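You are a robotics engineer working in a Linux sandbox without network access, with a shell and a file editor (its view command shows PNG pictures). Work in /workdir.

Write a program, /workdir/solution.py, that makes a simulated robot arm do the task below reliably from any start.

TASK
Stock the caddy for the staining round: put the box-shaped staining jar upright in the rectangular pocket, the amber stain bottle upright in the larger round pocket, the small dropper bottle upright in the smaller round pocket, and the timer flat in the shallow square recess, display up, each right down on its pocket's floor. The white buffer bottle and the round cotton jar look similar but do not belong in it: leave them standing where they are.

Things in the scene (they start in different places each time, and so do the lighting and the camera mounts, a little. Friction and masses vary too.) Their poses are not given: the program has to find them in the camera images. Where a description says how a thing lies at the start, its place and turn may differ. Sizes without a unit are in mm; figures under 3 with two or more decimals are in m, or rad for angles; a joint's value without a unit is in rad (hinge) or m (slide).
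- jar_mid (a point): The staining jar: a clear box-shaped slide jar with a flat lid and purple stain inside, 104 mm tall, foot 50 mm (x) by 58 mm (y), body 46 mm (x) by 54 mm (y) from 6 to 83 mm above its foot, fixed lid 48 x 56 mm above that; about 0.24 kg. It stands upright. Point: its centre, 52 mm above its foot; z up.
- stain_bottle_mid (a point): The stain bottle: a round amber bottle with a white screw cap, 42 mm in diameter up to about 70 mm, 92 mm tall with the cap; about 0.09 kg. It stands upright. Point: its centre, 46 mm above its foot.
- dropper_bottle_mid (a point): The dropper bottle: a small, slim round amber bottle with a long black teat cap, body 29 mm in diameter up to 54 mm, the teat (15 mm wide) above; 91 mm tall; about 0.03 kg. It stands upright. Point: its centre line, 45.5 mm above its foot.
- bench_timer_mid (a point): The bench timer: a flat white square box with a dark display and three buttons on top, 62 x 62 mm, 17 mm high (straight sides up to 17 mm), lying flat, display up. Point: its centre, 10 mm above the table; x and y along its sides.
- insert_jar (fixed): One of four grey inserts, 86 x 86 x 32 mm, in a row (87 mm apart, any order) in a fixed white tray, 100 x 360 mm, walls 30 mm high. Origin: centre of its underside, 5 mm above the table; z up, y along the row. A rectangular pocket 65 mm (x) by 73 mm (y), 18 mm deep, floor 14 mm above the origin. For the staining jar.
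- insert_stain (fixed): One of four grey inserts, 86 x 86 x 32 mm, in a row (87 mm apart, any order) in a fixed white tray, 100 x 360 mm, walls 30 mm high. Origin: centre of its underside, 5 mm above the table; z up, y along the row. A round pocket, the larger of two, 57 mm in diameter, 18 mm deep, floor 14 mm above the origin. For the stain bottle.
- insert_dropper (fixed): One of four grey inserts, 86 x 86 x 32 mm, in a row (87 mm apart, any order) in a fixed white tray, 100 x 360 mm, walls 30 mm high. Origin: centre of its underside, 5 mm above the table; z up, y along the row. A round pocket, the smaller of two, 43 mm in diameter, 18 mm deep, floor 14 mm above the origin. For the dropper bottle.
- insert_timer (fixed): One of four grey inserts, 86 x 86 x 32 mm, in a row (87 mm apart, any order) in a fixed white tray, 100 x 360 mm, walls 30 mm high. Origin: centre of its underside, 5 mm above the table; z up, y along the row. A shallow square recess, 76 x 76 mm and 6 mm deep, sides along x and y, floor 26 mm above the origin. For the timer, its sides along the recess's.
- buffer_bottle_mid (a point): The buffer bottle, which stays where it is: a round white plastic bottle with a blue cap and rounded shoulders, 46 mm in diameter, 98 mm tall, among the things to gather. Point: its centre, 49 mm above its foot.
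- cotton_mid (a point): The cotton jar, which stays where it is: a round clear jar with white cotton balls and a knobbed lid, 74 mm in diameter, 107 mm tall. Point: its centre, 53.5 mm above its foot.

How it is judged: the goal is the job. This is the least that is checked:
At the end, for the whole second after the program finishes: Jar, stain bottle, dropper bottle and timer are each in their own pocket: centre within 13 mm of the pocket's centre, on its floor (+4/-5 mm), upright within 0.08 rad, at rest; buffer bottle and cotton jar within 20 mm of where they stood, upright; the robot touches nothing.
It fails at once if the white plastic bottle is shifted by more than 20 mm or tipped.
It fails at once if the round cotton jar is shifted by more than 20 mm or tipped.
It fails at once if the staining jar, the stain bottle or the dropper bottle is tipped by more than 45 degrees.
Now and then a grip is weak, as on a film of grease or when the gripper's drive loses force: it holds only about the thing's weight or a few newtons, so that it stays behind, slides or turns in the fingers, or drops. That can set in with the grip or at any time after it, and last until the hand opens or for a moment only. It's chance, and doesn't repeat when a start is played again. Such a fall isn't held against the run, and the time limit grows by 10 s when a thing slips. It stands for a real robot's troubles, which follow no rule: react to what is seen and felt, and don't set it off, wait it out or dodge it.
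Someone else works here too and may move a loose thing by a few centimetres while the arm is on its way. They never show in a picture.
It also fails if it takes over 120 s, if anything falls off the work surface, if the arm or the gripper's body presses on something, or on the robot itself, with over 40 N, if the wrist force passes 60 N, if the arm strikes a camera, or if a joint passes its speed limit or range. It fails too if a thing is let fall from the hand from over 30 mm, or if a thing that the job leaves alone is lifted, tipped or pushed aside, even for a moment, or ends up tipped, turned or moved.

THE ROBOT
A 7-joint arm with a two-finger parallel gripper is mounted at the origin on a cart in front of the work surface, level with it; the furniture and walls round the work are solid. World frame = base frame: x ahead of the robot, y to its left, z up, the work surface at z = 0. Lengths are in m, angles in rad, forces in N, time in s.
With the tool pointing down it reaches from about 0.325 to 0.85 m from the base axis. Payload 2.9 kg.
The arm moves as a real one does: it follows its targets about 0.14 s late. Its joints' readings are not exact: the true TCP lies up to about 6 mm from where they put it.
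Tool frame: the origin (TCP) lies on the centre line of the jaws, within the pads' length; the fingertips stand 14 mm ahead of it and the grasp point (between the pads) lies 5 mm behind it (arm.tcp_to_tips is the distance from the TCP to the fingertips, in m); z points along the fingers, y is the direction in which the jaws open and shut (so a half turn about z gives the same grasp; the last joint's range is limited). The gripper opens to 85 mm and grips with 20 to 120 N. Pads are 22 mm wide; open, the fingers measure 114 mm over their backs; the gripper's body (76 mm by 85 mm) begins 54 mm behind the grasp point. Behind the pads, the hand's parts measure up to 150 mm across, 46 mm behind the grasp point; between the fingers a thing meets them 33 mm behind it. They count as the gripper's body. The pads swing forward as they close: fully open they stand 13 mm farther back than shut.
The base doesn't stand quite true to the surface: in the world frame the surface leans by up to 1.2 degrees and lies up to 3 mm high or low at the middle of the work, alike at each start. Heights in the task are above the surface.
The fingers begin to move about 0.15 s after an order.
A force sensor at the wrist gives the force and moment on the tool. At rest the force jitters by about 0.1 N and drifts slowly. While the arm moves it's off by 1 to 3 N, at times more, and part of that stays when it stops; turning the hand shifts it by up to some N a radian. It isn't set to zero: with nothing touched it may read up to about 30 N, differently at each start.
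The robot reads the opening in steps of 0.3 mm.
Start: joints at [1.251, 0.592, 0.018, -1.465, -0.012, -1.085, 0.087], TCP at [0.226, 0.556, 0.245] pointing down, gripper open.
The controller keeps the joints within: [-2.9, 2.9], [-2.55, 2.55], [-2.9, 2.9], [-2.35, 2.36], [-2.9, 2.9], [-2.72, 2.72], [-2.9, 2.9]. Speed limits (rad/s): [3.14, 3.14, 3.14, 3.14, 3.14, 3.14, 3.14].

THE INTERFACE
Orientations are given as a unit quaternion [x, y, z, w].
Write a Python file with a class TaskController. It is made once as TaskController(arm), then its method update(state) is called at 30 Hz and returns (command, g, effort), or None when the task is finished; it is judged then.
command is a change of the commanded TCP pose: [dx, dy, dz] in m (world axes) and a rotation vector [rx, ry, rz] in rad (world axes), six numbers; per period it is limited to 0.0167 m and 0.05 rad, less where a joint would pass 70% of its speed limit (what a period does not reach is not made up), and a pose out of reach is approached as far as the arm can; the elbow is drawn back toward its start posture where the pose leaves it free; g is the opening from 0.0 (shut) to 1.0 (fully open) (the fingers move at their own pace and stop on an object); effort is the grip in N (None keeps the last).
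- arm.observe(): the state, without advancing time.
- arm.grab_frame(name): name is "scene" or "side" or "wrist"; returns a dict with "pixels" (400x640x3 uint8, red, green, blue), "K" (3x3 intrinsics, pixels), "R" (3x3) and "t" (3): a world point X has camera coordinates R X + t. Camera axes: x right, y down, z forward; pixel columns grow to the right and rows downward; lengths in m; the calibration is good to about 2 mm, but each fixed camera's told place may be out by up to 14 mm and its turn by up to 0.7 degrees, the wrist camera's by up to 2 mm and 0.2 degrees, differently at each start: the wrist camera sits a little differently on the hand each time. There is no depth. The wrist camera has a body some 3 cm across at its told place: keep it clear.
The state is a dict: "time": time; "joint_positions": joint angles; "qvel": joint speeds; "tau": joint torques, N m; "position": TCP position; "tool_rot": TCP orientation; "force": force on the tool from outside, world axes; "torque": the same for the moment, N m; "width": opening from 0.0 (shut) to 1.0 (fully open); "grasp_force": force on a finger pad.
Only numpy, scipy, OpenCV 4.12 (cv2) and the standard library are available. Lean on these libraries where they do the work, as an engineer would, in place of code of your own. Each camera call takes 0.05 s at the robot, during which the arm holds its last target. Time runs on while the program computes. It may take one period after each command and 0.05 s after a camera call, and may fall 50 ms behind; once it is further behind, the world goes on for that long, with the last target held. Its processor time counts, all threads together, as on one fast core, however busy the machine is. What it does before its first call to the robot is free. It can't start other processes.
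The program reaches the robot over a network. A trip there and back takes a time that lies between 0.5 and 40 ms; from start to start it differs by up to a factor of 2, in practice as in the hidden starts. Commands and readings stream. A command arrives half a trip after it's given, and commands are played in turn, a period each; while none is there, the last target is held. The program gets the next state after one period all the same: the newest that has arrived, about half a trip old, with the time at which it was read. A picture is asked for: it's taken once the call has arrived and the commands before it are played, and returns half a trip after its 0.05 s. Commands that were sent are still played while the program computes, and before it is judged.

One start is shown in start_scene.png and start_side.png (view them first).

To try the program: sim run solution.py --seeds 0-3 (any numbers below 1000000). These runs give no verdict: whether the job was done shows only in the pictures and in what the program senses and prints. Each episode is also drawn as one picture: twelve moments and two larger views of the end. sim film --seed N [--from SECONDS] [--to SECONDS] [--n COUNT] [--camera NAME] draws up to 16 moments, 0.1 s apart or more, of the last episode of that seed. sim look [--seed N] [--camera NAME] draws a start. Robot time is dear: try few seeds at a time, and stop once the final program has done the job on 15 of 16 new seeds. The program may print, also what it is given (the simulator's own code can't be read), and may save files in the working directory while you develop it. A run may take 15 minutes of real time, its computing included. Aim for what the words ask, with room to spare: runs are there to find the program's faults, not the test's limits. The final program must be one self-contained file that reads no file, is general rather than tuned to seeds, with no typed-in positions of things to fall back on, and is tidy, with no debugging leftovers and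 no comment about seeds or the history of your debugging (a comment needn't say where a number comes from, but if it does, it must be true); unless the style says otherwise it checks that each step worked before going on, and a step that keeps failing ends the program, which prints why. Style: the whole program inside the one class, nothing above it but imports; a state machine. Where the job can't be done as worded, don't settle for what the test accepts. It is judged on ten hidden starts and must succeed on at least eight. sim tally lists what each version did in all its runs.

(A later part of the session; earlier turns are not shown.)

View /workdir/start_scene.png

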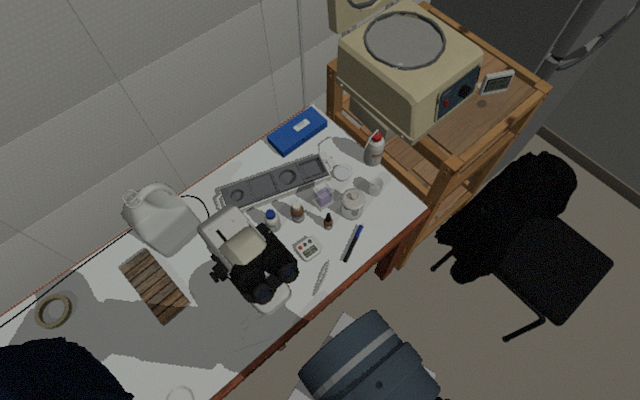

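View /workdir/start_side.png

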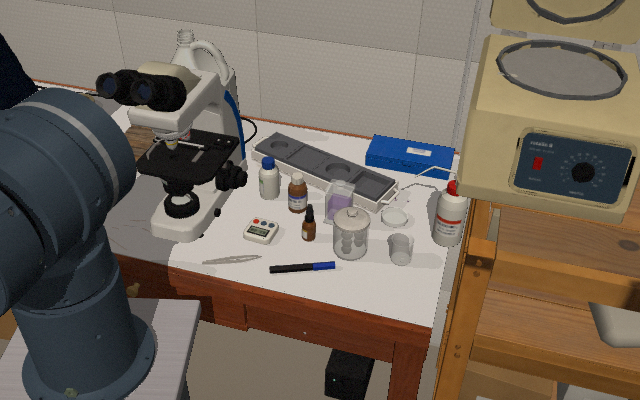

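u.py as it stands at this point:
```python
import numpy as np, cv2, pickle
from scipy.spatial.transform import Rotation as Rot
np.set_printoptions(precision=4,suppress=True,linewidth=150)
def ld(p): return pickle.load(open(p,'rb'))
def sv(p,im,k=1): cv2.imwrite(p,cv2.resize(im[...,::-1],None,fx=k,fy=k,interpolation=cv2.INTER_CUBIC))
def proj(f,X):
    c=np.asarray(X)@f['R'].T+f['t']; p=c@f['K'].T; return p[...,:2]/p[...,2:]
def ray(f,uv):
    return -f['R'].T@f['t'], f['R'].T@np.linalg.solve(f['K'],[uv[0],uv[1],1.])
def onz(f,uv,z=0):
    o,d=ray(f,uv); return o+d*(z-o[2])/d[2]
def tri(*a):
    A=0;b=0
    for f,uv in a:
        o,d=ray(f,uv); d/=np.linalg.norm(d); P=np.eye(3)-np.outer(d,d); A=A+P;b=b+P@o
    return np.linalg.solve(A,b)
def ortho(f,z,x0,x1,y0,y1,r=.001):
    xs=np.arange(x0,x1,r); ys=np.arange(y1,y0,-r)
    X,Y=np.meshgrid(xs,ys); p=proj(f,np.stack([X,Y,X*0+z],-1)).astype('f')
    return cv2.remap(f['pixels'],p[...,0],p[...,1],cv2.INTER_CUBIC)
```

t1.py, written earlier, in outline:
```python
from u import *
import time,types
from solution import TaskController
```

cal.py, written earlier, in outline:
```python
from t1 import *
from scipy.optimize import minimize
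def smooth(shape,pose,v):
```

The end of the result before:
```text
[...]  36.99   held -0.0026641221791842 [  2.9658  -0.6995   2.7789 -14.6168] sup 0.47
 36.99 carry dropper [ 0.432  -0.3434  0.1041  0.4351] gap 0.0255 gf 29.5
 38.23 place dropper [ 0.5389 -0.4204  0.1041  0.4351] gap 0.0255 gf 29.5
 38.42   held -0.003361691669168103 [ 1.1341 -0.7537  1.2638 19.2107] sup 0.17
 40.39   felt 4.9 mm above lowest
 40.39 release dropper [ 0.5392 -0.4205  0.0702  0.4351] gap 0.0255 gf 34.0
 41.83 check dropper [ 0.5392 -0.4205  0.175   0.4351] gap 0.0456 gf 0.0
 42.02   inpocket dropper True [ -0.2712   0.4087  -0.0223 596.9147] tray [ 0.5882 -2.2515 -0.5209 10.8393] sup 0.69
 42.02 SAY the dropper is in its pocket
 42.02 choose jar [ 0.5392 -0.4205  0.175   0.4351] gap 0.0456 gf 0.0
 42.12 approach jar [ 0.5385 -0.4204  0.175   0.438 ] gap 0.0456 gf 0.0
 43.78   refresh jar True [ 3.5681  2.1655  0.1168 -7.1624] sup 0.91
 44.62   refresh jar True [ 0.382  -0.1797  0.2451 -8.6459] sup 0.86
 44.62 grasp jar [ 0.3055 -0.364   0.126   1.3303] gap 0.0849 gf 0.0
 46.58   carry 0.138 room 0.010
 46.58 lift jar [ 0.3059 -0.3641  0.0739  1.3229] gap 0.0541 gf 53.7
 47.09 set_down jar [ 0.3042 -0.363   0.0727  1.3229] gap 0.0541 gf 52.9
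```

```bash
cd /workdir; cat > lg.py <<'E'
from u import *
import sys,glob
def rl(r):
    f=open(f'd/r{int(r):03d}/log.pkl','rb');L=[]
    try:
        while 1: L.append(pickle.load(f))
    except Exception: return L
def frames(r): return [ld(p) for p in sorted(glob.glob(f'd/r{int(r):03d}/f*.pkl'))]
if __name__=='__main__':
    L=rl(sys.argv[1]); k=int(sys.argv[4]) if len(sys.argv)>4 else 1
    for s,p,n,nm in [l for l in L if float(sys.argv[2])<=l[0]['time']<=float(sys.argv[3])][::k]:
        print('%.2f %-8s z%.1f'%(s['time'],n,p[2]*1e3),((s['position']-p[:3])*1e3).round(1),s['force'].round(1),s['torque'].round(2),'w%.1f gf%.1f'%(s['width']*85,s['grasp_force']))
E
cat > vw.py <<'E'
from t1 import *
from lg import frames
import sys
def show(items,out='a.png',crop=(60,400,140,500),k=1.3,n=4):
    ims=[]
    for d in items:
        v=C.make_view(d['frame'],d['state']); im=cv2.resize((255*(v['pixels']/255)**.7*(.6+.4*v['clear'][...,None])).astype('u1'),None,fx=k,fy=k,interpolation=cv2.INTER_CUBIC)
        if d['rows']:
            C.tray=d['tray'];C.rows=d['rows']
            draw(im,[(r+(0,C.rows[m],0),'any') for m,r in C.pocket_rims.items()],C.tray,v,k)
        for m,p in d['things'].items():
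            if m==d['name'] and d['held'] is not None: p=C.compose(np.r_[d['state']['position'],d['pose'][3]],d['held'])
            draw(im,C.shapes[m],p,v,k)
        im=im[int(crop[0]*k):int(crop[1]*k),int(crop[2]*k):int(crop[3]*k)].copy()
        cv2.putText(im,'%.1f %s %s'%(d['state']['time'],d['st'],d['name']),(5,20),0,.6,(255,255,0),2); ims.append(im)
    while len(ims)%n: ims.append(ims[0]*0)
    sv(out,np.vstack([np.hstack(ims[i:i+n]) for i in range(0,len(ims),n)]))
if __name__=='__main__':
    F=[d for d in frames(sys.argv[1]) if d['cam']=='wrist' and float(sys.argv[2])<=d['state']['time']<=float(sys.argv[3])]
    show(F) if len(sys.argv)<5 else show(F,crop=(0,400,0,640),k=1,n=3)
E
python3 lg.py 0 16.3 18.4 2; echo; python3 lg.py 0 28.6 30.2 2; echo; python3 lg.py 0 45.7 48 2; python3 vw.py 0 14 50
```

View /workdir/a.png

```text
16.30 grasp    z90.7 [-0.9  0.9 11.9] [ 3.9  3.9 -7.9] [ 0.06 -0.12 -0.04] w72.0 gf0.0
16.37 grasp    z86.1 [-0.5  0.6 11.8] [ 3.7  3.4 -7.9] [ 0.07 -0.12 -0.04] w72.0 gf0.0
16.43 grasp    z81.4 [-0.1  0.3 11.8] [ 2.8  3.4 -7.8] [ 0.06 -0.12 -0.04] w72.0 gf0.0
16.50 grasp    z76.7 [ 0.3 -0.1 11.9] [ 3.8  4.6 -7.7] [ 0.06 -0.13 -0.04] w72.0 gf0.0
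16.57 grasp    z72.1 [ 0.7 -0.5 12.3] [ 3.5  4.7 -7.7] [ 0.06 -0.12 -0.04] w72.0 gf0.0
16.63 grasp    z67.4 [ 1.2 -0.9 12.7] [ 3.9  4.7 -8. ] [ 0.07 -0.12 -0.04] w72.0 gf0.0
16.70 grasp    z63.0 [ 1.6 -1.3 12.7] [ 3.2  5.  -8. ] [ 0.07 -0.11 -0.04] w72.0 gf0.0
16.77 grasp    z60.0 [ 1.9 -1.6 11.3] [ 3.2  4.5 -7.7] [ 0.06 -0.13 -0.04] w72.0 gf0.0
16.83 grasp    z58.3 [ 2.1 -1.7  8.6] [ 4.   4.7 -7.9] [ 0.06 -0.12 -0.04] w72.0 gf0.0
16.90 grasp    z57.9 [ 2.  -1.7  5. ] [ 4.6  4.6 -8. ] [ 0.06 -0.13 -0.04] w72.0 gf0.0
16.97 grasp    z57.9 [ 1.8 -1.5  2.1] [ 3.4  4.  -8.2] [ 0.06 -0.13 -0.04] w72.0 gf0.0
17.03 grasp    z57.9 [ 1.1 -0.9  0.4] [ 3.4  4.3 -7.4] [ 0.07 -0.12 -0.04] w72.0 gf0.0
17.10 grasp    z57.9 [ 0.5 -0.3 -0.1] [ 3.8  4.8 -7.8] [ 0.08 -0.12 -0.04] w72.0 gf0.0
17.17 grasp    z57.9 [ 0.5 -0.4  0.3] [ 3.7  4.5 -7.3] [ 0.05 -0.12 -0.04] w72.0 gf0.0
17.23 grasp    z57.9 [ 0.3 -0.3  0.2] [ 3.7  4.3 -7.7] [ 0.06 -0.12 -0.04] w72.0 gf0.0
17.30 grasp    z57.9 [ 0.2 -0.1  0.2] [ 3.5  4.4 -8. ] [ 0.06 -0.12 -0.04] w72.0 gf0.0
17.37 grasp    z57.9 [ 0.1 -0.   0.4] [ 3.7  4.4 -7.9] [ 0.06 -0.12 -0.04] w64.0 gf0.0
17.43 grasp    z57.9 [-0.1  0.2  0.4] [ 3.6  4.3 -8.3] [ 0.06 -0.12 -0.04] w54.1 gf0.0
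17.50 grasp    z57.9 [-0.2  0.2  0.5] [ 3.6  4.4 -7.7] [ 0.06 -0.12 -0.04] w44.2 gf0.0
17.57 grasp    z57.9 [-0.  -0.2  0.7] [ 5.6  3.  -8.4] [-0.16 -0.35 -0.05] w39.3 gf40.3
17.63 grasp    z57.9 [-0.2 -0.2  0.7] [5.2 4.4 2.9] [-0.11 -0.57 -0.04] w39.3 gf41.5
17.70 lift     z58.2 [-0.2 -0.2  0.3] [5.3 3.9 5.3] [-0.16 -0.63 -0.04] w39.3 gf41.7
17.77 lift     z60.1 [-1.   0.7 -2.4] [ 4.1  3.5 -3.9] [-0.21 -0.33 -0.05] w39.3 gf42.1
17.83 lift     z63.3 [-1.5  1.3 -6.2] [ 3.3  4.7 -7.4] [-0.01 -0.14 -0.04] w40.4 gf6.6
17.90 set_down z56.1 [0.  0.  1.1] [ 3.7  4.6 -8.3] [ 0.02 -0.13 -0.04] w40.4 gf5.0
17.97 set_down z54.1 [-0.1  0.2  3.1] [ 3.8  4.4 -8.2] [ 0.02 -0.16 -0.04] w40.7 gf4.9
18.03 set_down z52.1 [-0.3  0.4  5.2] [ 3.6  4.6 -8.3] [ 0.05 -0.14 -0.04] w40.7 gf4.8
18.10 set_down z51.1 [-0.4  0.3  5.8] [ 3.5  4.5 -6.8] [ 0.09 -0.12 -0.05] w40.7 gf4.9
18.17 set_down z51.1 [-0.2  0.1  3.7] [ 3.4  4.9 -7.8] [ 0.17 -0.07 -0.04] w40.7 gf4.9
18.23 set_down z51.1 [-0.   0.2  1.3] [ 3.3  3.9 -8.1] [ 0.07 -0.12 -0.03] w40.7 gf4.9
18.30 set_down z51.1 [-0.  -0.1  0.2] [ 4.5  4.  -2.5] [-0.04 -0.23 -0.04] w40.7 gf5.4
18.37 set_down z51.1 [-0.2 -0.2  0.1] [ 4.2  4.  -1.7] [-0.09 -0.28 -0.04] w40.7 gf5.1

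28.62 place    z96.5 [0.  0.1 4.7] [ 3.8  4.6 -9.2] [ 0.06 -0.13 -0.04] w39.3 gf40.5
28.69 place    z94.5 [ 0.5 -0.2  6.4] [ 3.8  4.6 -8.7] [ 0.07 -0.13 -0.04] w39.3 gf40.5
28.76 place    z92.5 [ 1.  -0.5  7.7] [ 3.8  4.6 -8.1] [ 0.06 -0.14 -0.04] w39.3 gf40.5
28.82 place    z90.5 [ 0.9 -0.4  7.4] [ 3.4  3.7 -9.1] [ 0.07 -0.12 -0.04] w39.3 gf40.5
28.89 place    z88.5 [ 0.4 -0.1  6.4] [ 3.5  4.4 -8.7] [ 0.06 -0.12 -0.04] w39.3 gf40.5
28.96 place    z86.5 [0.1 0.  5.6] [ 3.8  5.1 -8.5] [ 0.05 -0.12 -0.04] w39.3 gf40.5
29.02 place    z84.5 [-0.1  0.1  5.2] [ 4.   5.3 -8.4] [ 0.06 -0.12 -0.04] w39.3 gf40.5
29.09 place    z82.5 [-0.1  0.   5.1] [ 4.1  4.5 -8.8] [ 0.06 -0.12 -0.04] w39.3 gf40.5
29.16 place    z80.5 [0.  0.  5.2] [ 4.5  4.  -8.6] [ 0.06 -0.12 -0.04] w39.3 gf40.5
29.23 place    z78.5 [ 0.  -0.   5.3] [ 3.4  3.7 -8.9] [ 0.05 -0.12 -0.04] w39.3 gf40.5
29.29 place    z76.5 [ 0.1 -0.   5.3] [ 3.4  4.2 -8.7] [ 0.06 -0.12 -0.04] w39.3 gf40.5
29.36 place    z74.5 [ 0.1 -0.   5.3] [ 3.5  4.2 -8.4] [ 0.06 -0.12 -0.04] w39.3 gf40.5
29.43 place    z72.5 [ 0.1 -0.   5.3] [ 3.7  4.5 -8.3] [ 0.06 -0.12 -0.04] w39.3 gf40.5
29.49 place    z70.5 [ 0.  -0.   5.3] [ 3.5  5.  -8.9] [ 0.06 -0.13 -0.05] w39.3 gf40.5
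29.56 place    z75.3 [ 0.5 -0.3  0. ] [2.1 6.9 3.9] [ 0.47  0.18 -0.03] w39.3 gf41.8
29.62 place    z75.3 [ 0.6 -0.3 -0.1] [-1.6 10.3 18.9] [ 1.33  0.88 -0.02] w39.3 gf43.1
29.69 place    z75.3 [ 0.6 -0.3 -0.1] [-1.5 10.5 19.4] [ 1.46  0.91 -0.01] w39.3 gf43.0
29.76 release  z75.3 [ 0.6 -0.3 -0.1] [-1.5 10.7 19.3] [ 1.43  0.91 -0.01] w39.3 gf42.9
29.82 release  z75.3 [ 0.6 -0.3 -0.1] [-1.6 10.6 19.4] [ 1.42  0.94 -0.02] w39.3 gf43.0
29.89 release  z75.3 [ 0.7 -0.3 -0.1] [-2.4  9.5 19.8] [ 1.22  1.12 -0.03] w39.3 gf43.1
29.96 release  z75.3 [ 1.2 -0.2 -0.9] [ 5.7  4.4 -7.1] [ 0.   -0.26 -0.04] w42.9 gf0.0
30.02 release  z75.3 [-0.5  1.1 -3.4] [ 2.5  5.4 -9.6] [ 0.12 -0.05 -0.04] w52.5 gf0.0
30.09 release  z75.3 [ 0.2  0.2 -1.9] [ 3.7  4.2 -7. ] [ 0.05 -0.14 -0.04] w59.1 gf0.0
30.16 release  z75.3 [ 0.  -0.  -2.1] [ 3.9  4.4 -7.2] [ 0.05 -0.15 -0.04] w59.3 gf0.0

45.72 grasp    z76.2 [ 2.6 -2.4 11.7] [ 2.4  5.8 -8. ] [ 0.12 -0.14 -0.06] w84.9 gf0.0
45.78 grasp    z74.2 [ 1.5 -1.3  8.7] [ 2.   5.2 -7.8] [ 0.13 -0.14 -0.05] w84.9 gf0.0
45.85 grasp    z73.5 [ 0.8 -0.6  5. ] [ 3.   4.8 -8.2] [ 0.13 -0.13 -0.06] w84.9 gf0.0
45.92 grasp    z73.5 [ 0.4 -0.2  1.8] [ 2.2  5.5 -8.3] [ 0.14 -0.14 -0.06] w84.9 gf0.0
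45.98 grasp    z73.5 [0.1 0.  0.1] [ 2.6  5.  -8.4] [ 0.13 -0.14 -0.06] w84.9 gf0.0
46.05 grasp    z73.5 [-0.2  0.2 -0.4] [ 2.4  5.1 -8.2] [ 0.13 -0.13 -0.05] w84.9 gf0.0
46.12 grasp    z73.5 [-0.3  0.4 -0.1] [ 2.3  5.  -7.5] [ 0.12 -0.14 -0.05] w84.9 gf0.0
46.18 grasp    z73.5 [-0.6  0.6 -0. ] [ 2.5  5.2 -7.9] [ 0.13 -0.14 -0.05] w84.9 gf0.0
46.25 grasp    z73.5 [-0.8  0.8  0.1] [ 2.5  5.2 -7.8] [ 0.13 -0.14 -0.05] w77.2 gf0.0
46.32 grasp    z73.5 [-1.   1.   0.2] [ 2.5  5.  -8. ] [ 0.12 -0.14 -0.05] w68.4 gf0.0
46.38 grasp    z73.5 [-1.3  1.3 -0. ] [ 2.4  5.4 -7.8] [ 0.12 -0.14 -0.05] w58.8 gf0.0
46.45 grasp    z73.5 [-1.2  0.9  0.1] [ 5.7  2.8 -2.9] [-0.19 -0.59 -0.05] w54.1 gf53.1
46.52 grasp    z73.5 [-1.5  1.1  0. ] [5.4 5.7 9.6] [ 0.24 -0.65 -0.06] w54.1 gf53.9
46.58 lift     z73.9 [-1.5  1.1 -0.3] [4.1 5.3 7.8] [ 0.23 -0.3  -0.06] w54.1 gf53.7
46.79 lift     z75.7 [-1.5  1.1 -2.1] [3.4 7.1 8.9] [ 0.5  -0.18 -0.05] w54.1 gf53.8
46.86 lift     z78.9 [-1.4  1.1 -5.4] [3.4 6.6 6.7] [ 0.45 -0.15 -0.05] w54.1 gf53.7
46.92 lift     z83.7 [ -1.4   1.1 -10.1] [2.9 6.6 2. ] [ 0.43 -0.08 -0.05] w54.1 gf53.3
46.99 lift     z89.9 [ -1.5   1.  -16.2] [ 2.4  6.1 -5.5] [ 0.34  0.   -0.07] w54.1 gf52.8
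47.06 lift     z73.7 [-0.8  0.9  0.4] [  2.4   4.6 -10.9] [ 0.08 -0.18 -0.06] w54.1 gf52.9
47.12 set_down z71.7 [-1.9  2.   6. ] [ 0.5  7.1 -9. ] [ 0.29  0.01 -0.06] w54.1 gf52.9
47.19 set_down z69.7 [-0.7  0.9  9.4] [ 4.   3.9 -8.2] [-0.02 -0.27 -0.06] w54.1 gf52.9
47.26 set_down z67.7 [-1.   1.3  9. ] [  0.7   7.3 -11.1] [ 0.32  0.09 -0.05] w54.1 gf52.9
47.33 set_down z67.7 [ 2.6 -1.8  7.6] [ 4.8  3.6 -9.1] [-0.08 -0.34 -0.05] w54.1 gf52.9
47.39 set_down z67.7 [ 2.8 -2.4  5.7] [ 4.   8.5 25.3] [ 1.14  0.8  -0.11] w54.1 gf55.3
47.46 set_down z67.7 [ 2.7 -2.8  5.5] [ 8.5 14.4 61.5] [ 2.09 -0.47 -0.11] w54.1 gf58.3
```

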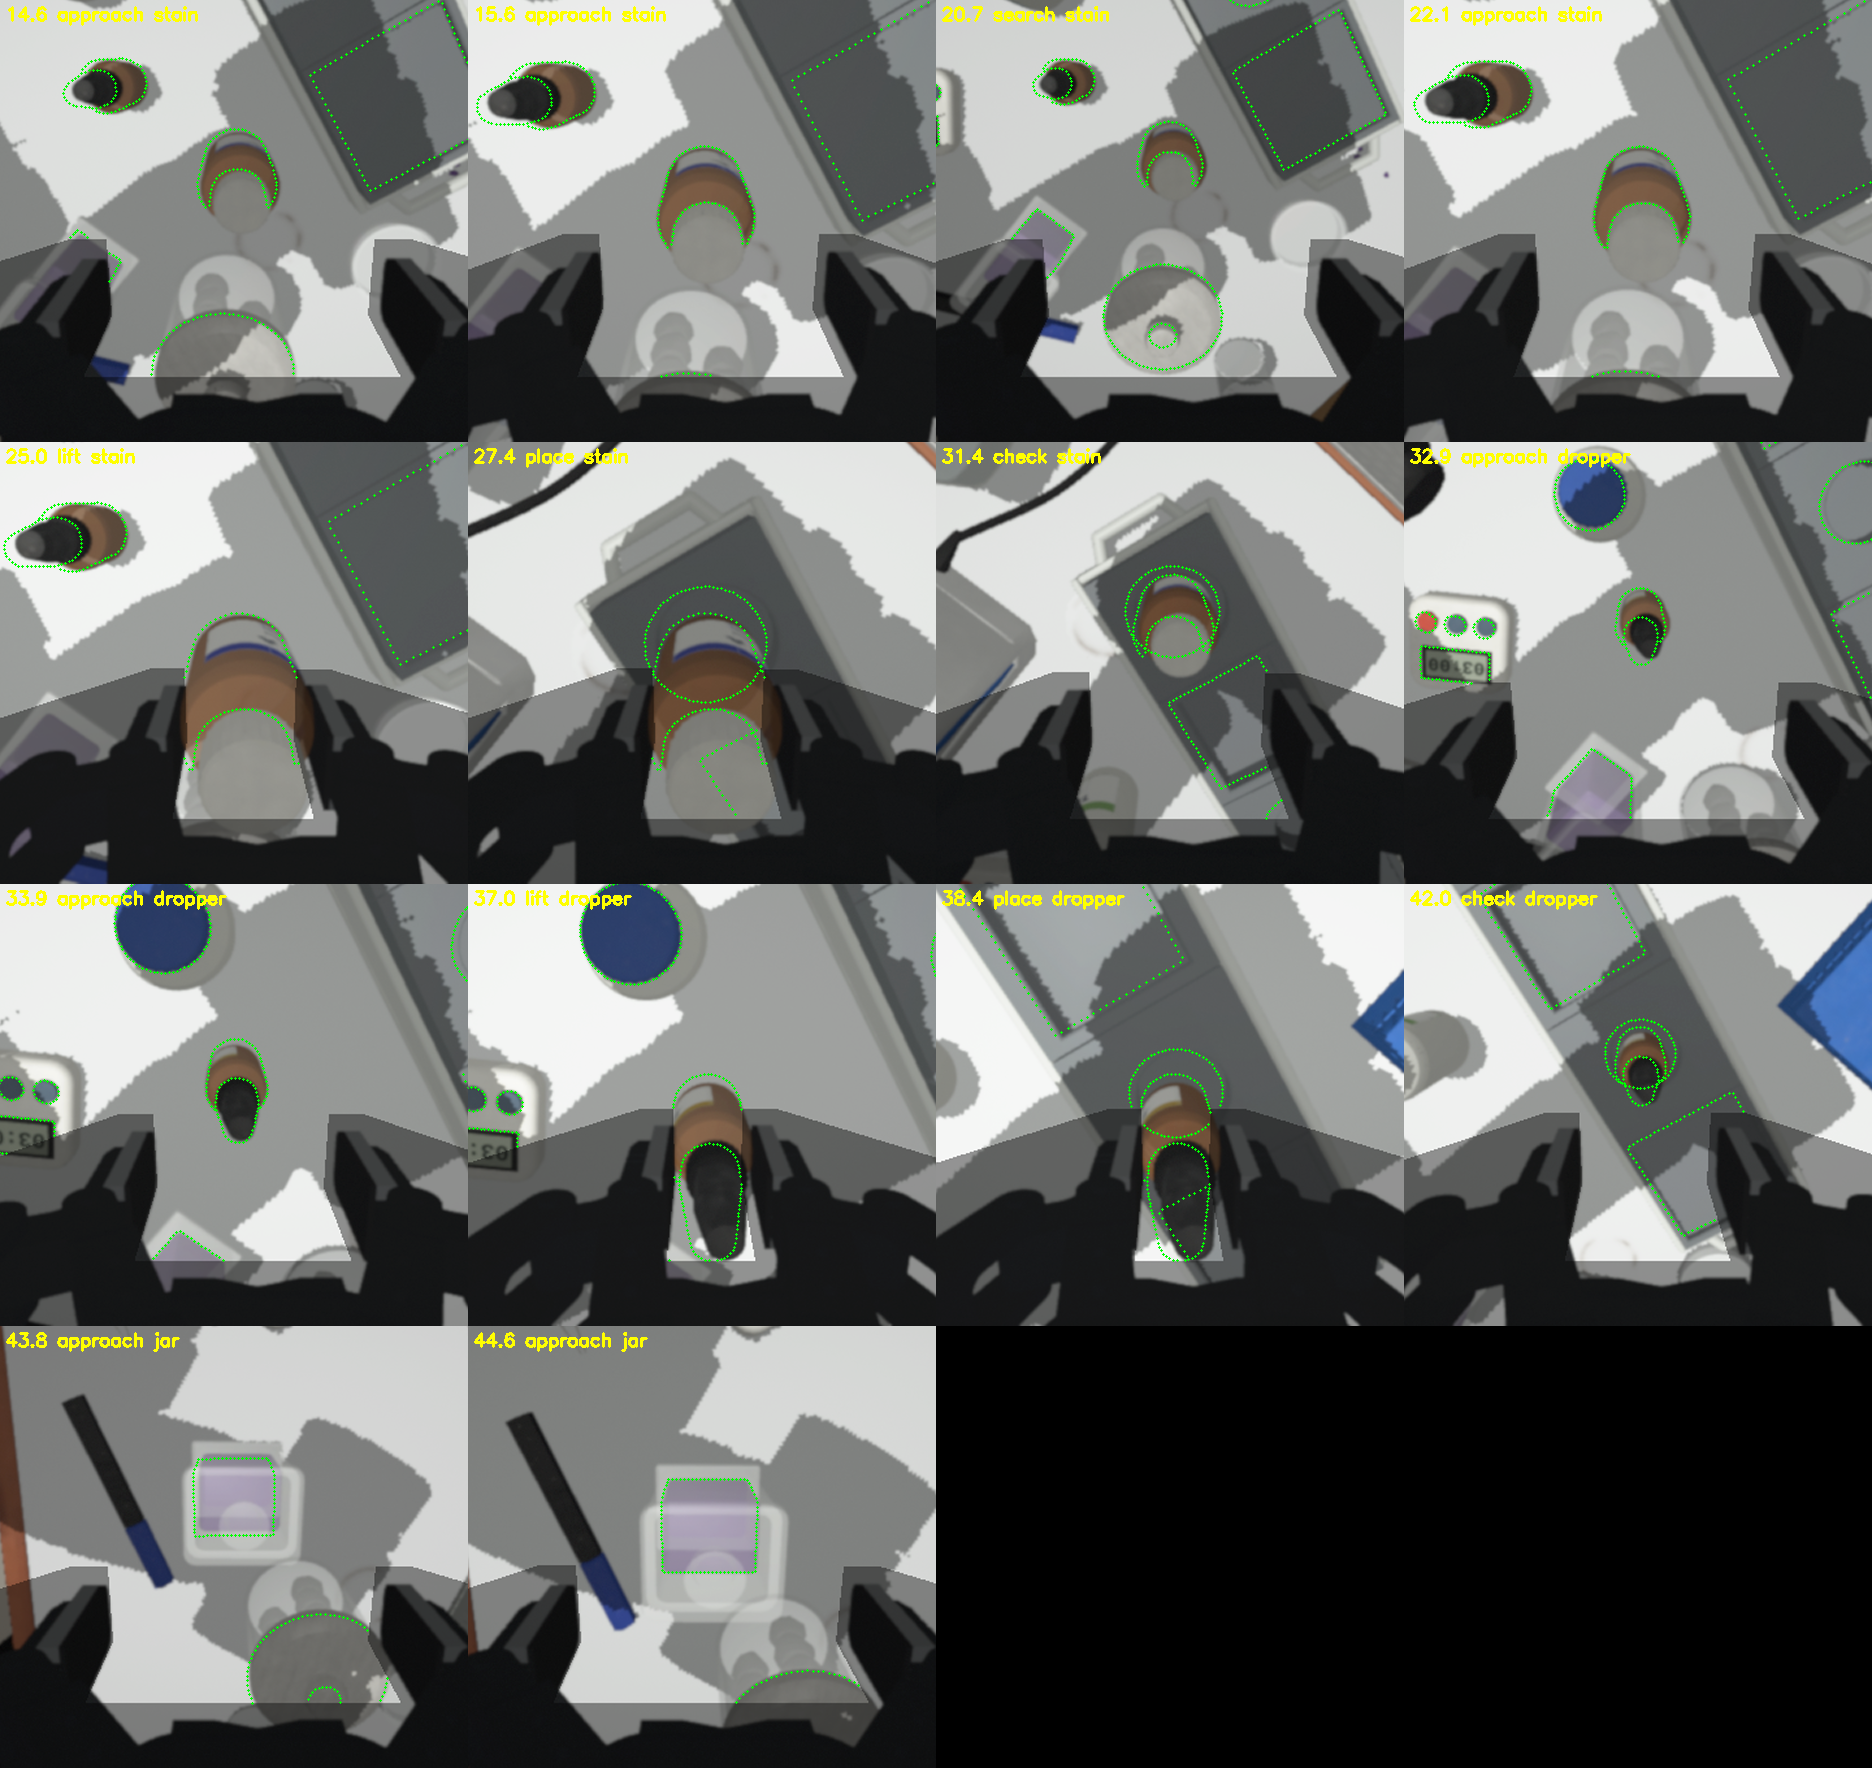

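```bash
cd /workdir; cat > cal2.py <<'E'
from cal import *
from lg import frames
from vw import show
F=[d for d in frames(0) if d['cam']=='wrist']
M['dropper']=(lambda d:[(L((d[0],d[1]),(d[0],d[2]),(d[3],d[4])),'dark'),(L((d[5],d[6]),(d[5],d[7])),'dark'),(L((d[12],0),(d[8],4),(d[8],d[9]),(d[10],d[11])),'amber')],[6.5,68,86,4,91,9,57,68,14,46,11,56,12])
obs=[]
for d in F:
    t=d['state']['time']
    if 11<t<43:
        v=C.make_view(d['frame'],d['state']); p=np.array([.430,-.343,-.001,0])
        if d['name']=='dropper' and d['held'] is not None: p=C.compose(np.r_[d['state']['position'],d['pose'][3]],d['held']+(0,0,.001,0))
        elif t>41: p=d['things']['dropper']
        sh=M['dropper'][0](M['dropper'][1]); p,s=C.fit(sh,C.search_grid(sh,[p],v,.005,.001)[0],[v])
        if s>.35: obs.append((v,p)); print(t,p,s)
for p,ids in [('p2_0',(5,)),('p2_1',(5,)),('p2_2',(5,)),('p2_3',(5,))]:
    fr,log=ld(f'd/{p}.pkl'); v=C.make_view(fr[5][1]['wrist'],fr[5][0]); obs.append((v,C.locate('dropper',v,np.array([.38,-.33,0]),.15)[0]))
for it in range(2):
  f,d=M['dropper']; d=np.array(d,float)
  for it in range(4):
    obs=[(v,C.fit(f(d),p,[v],.001)[0]) for v,p in obs]; d0=d.copy()
    d=minimize(lambda d:-np.mean([smooth(f(d),p,v) for v,p in obs])+1e-4*((d-d0)**2).sum(),d,method='Nelder-Mead',options=dict(maxfev=250,initial_simplex=np.vstack([d,d+np.eye(len(d))*1.2]))).x
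  M['dropper']=(f,d); print(d,np.round([C.fit(f(d),p,[v])[1] for v,p in obs],2))
ims=[]
for v,p in obs:
    im=cv2.resize((255*(v['pixels']/255)**.6).astype('u1'),None,fx=3,fy=3,interpolation=cv2.INTER_CUBIC); draw(im,f(d),p,v,3)
    c=(C.project(v,p[:3]+(0,0,.055))*3).astype(int)+250; im=np.pad(im,((250,250),(250,250),(0,0))); ims.append(im[c[1]-230:c[1]+250,c[0]-150:c[0]+150])
while len(ims)%6: ims.append(ims[0]*0)
sv('a.png',np.vstack([np.hstack(ims[i:i+6]) for i in range(0,len(ims),6)]))
E
OMP_NUM_THREADS=1 python3 cal2.py
```

View /workdir/a.png

```text
12.0167 [ 0.4276 -0.3418 -0.001  -0.0016] 0.6557377049180327
14.6083 [ 0.4294 -0.3448 -0.001  -0.0131] 0.5777777777777777
15.6 [ 0.4301 -0.3451 -0.001   0.0268] 0.4396551724137931
20.6667 [ 0.4289 -0.3448 -0.001  -0.0137] 0.5
22.0667 [ 0.43   -0.345  -0.001   0.0245] 0.45689655172413796
25.0333 [ 0.4301 -0.3451 -0.001  -0.0126] 0.44537815126050423
32.8917 [ 0.4311 -0.3432 -0.001  -0.0052] 0.5609756097560976
33.8583 [ 0.4317 -0.343  -0.001   0.0042] 0.5238095238095238
38.425 [ 0.5413 -0.4204  0.0516  0.0267] 0.3643410852713178
42.025 [ 0.54   -0.4224  0.0169  0.0289] 0.5952380952380952
[ 6.8229 76.709  81.5498  4.173  92.5582  9.0587 56.7811 65.8013 13.5892 46.563  10.2603 56.4421 11.0918] [0.7  0.49 0.5  0.52 0.51 0.5  0.55 0.53 0.49 0.63 0.62 0.65 0.68 0.6 ]
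[ 6.8602 78.3688 81.2655  4.1053 92.6496  9.0579 56.6171 65.6455 13.5617 46.919  10.3824 57.0341 11.213 ] [0.68 0.52 0.49 0.51 0.48 0.48 0.54 0.56 0.44 0.63 0.58 0.68 0.66 0.62]
```

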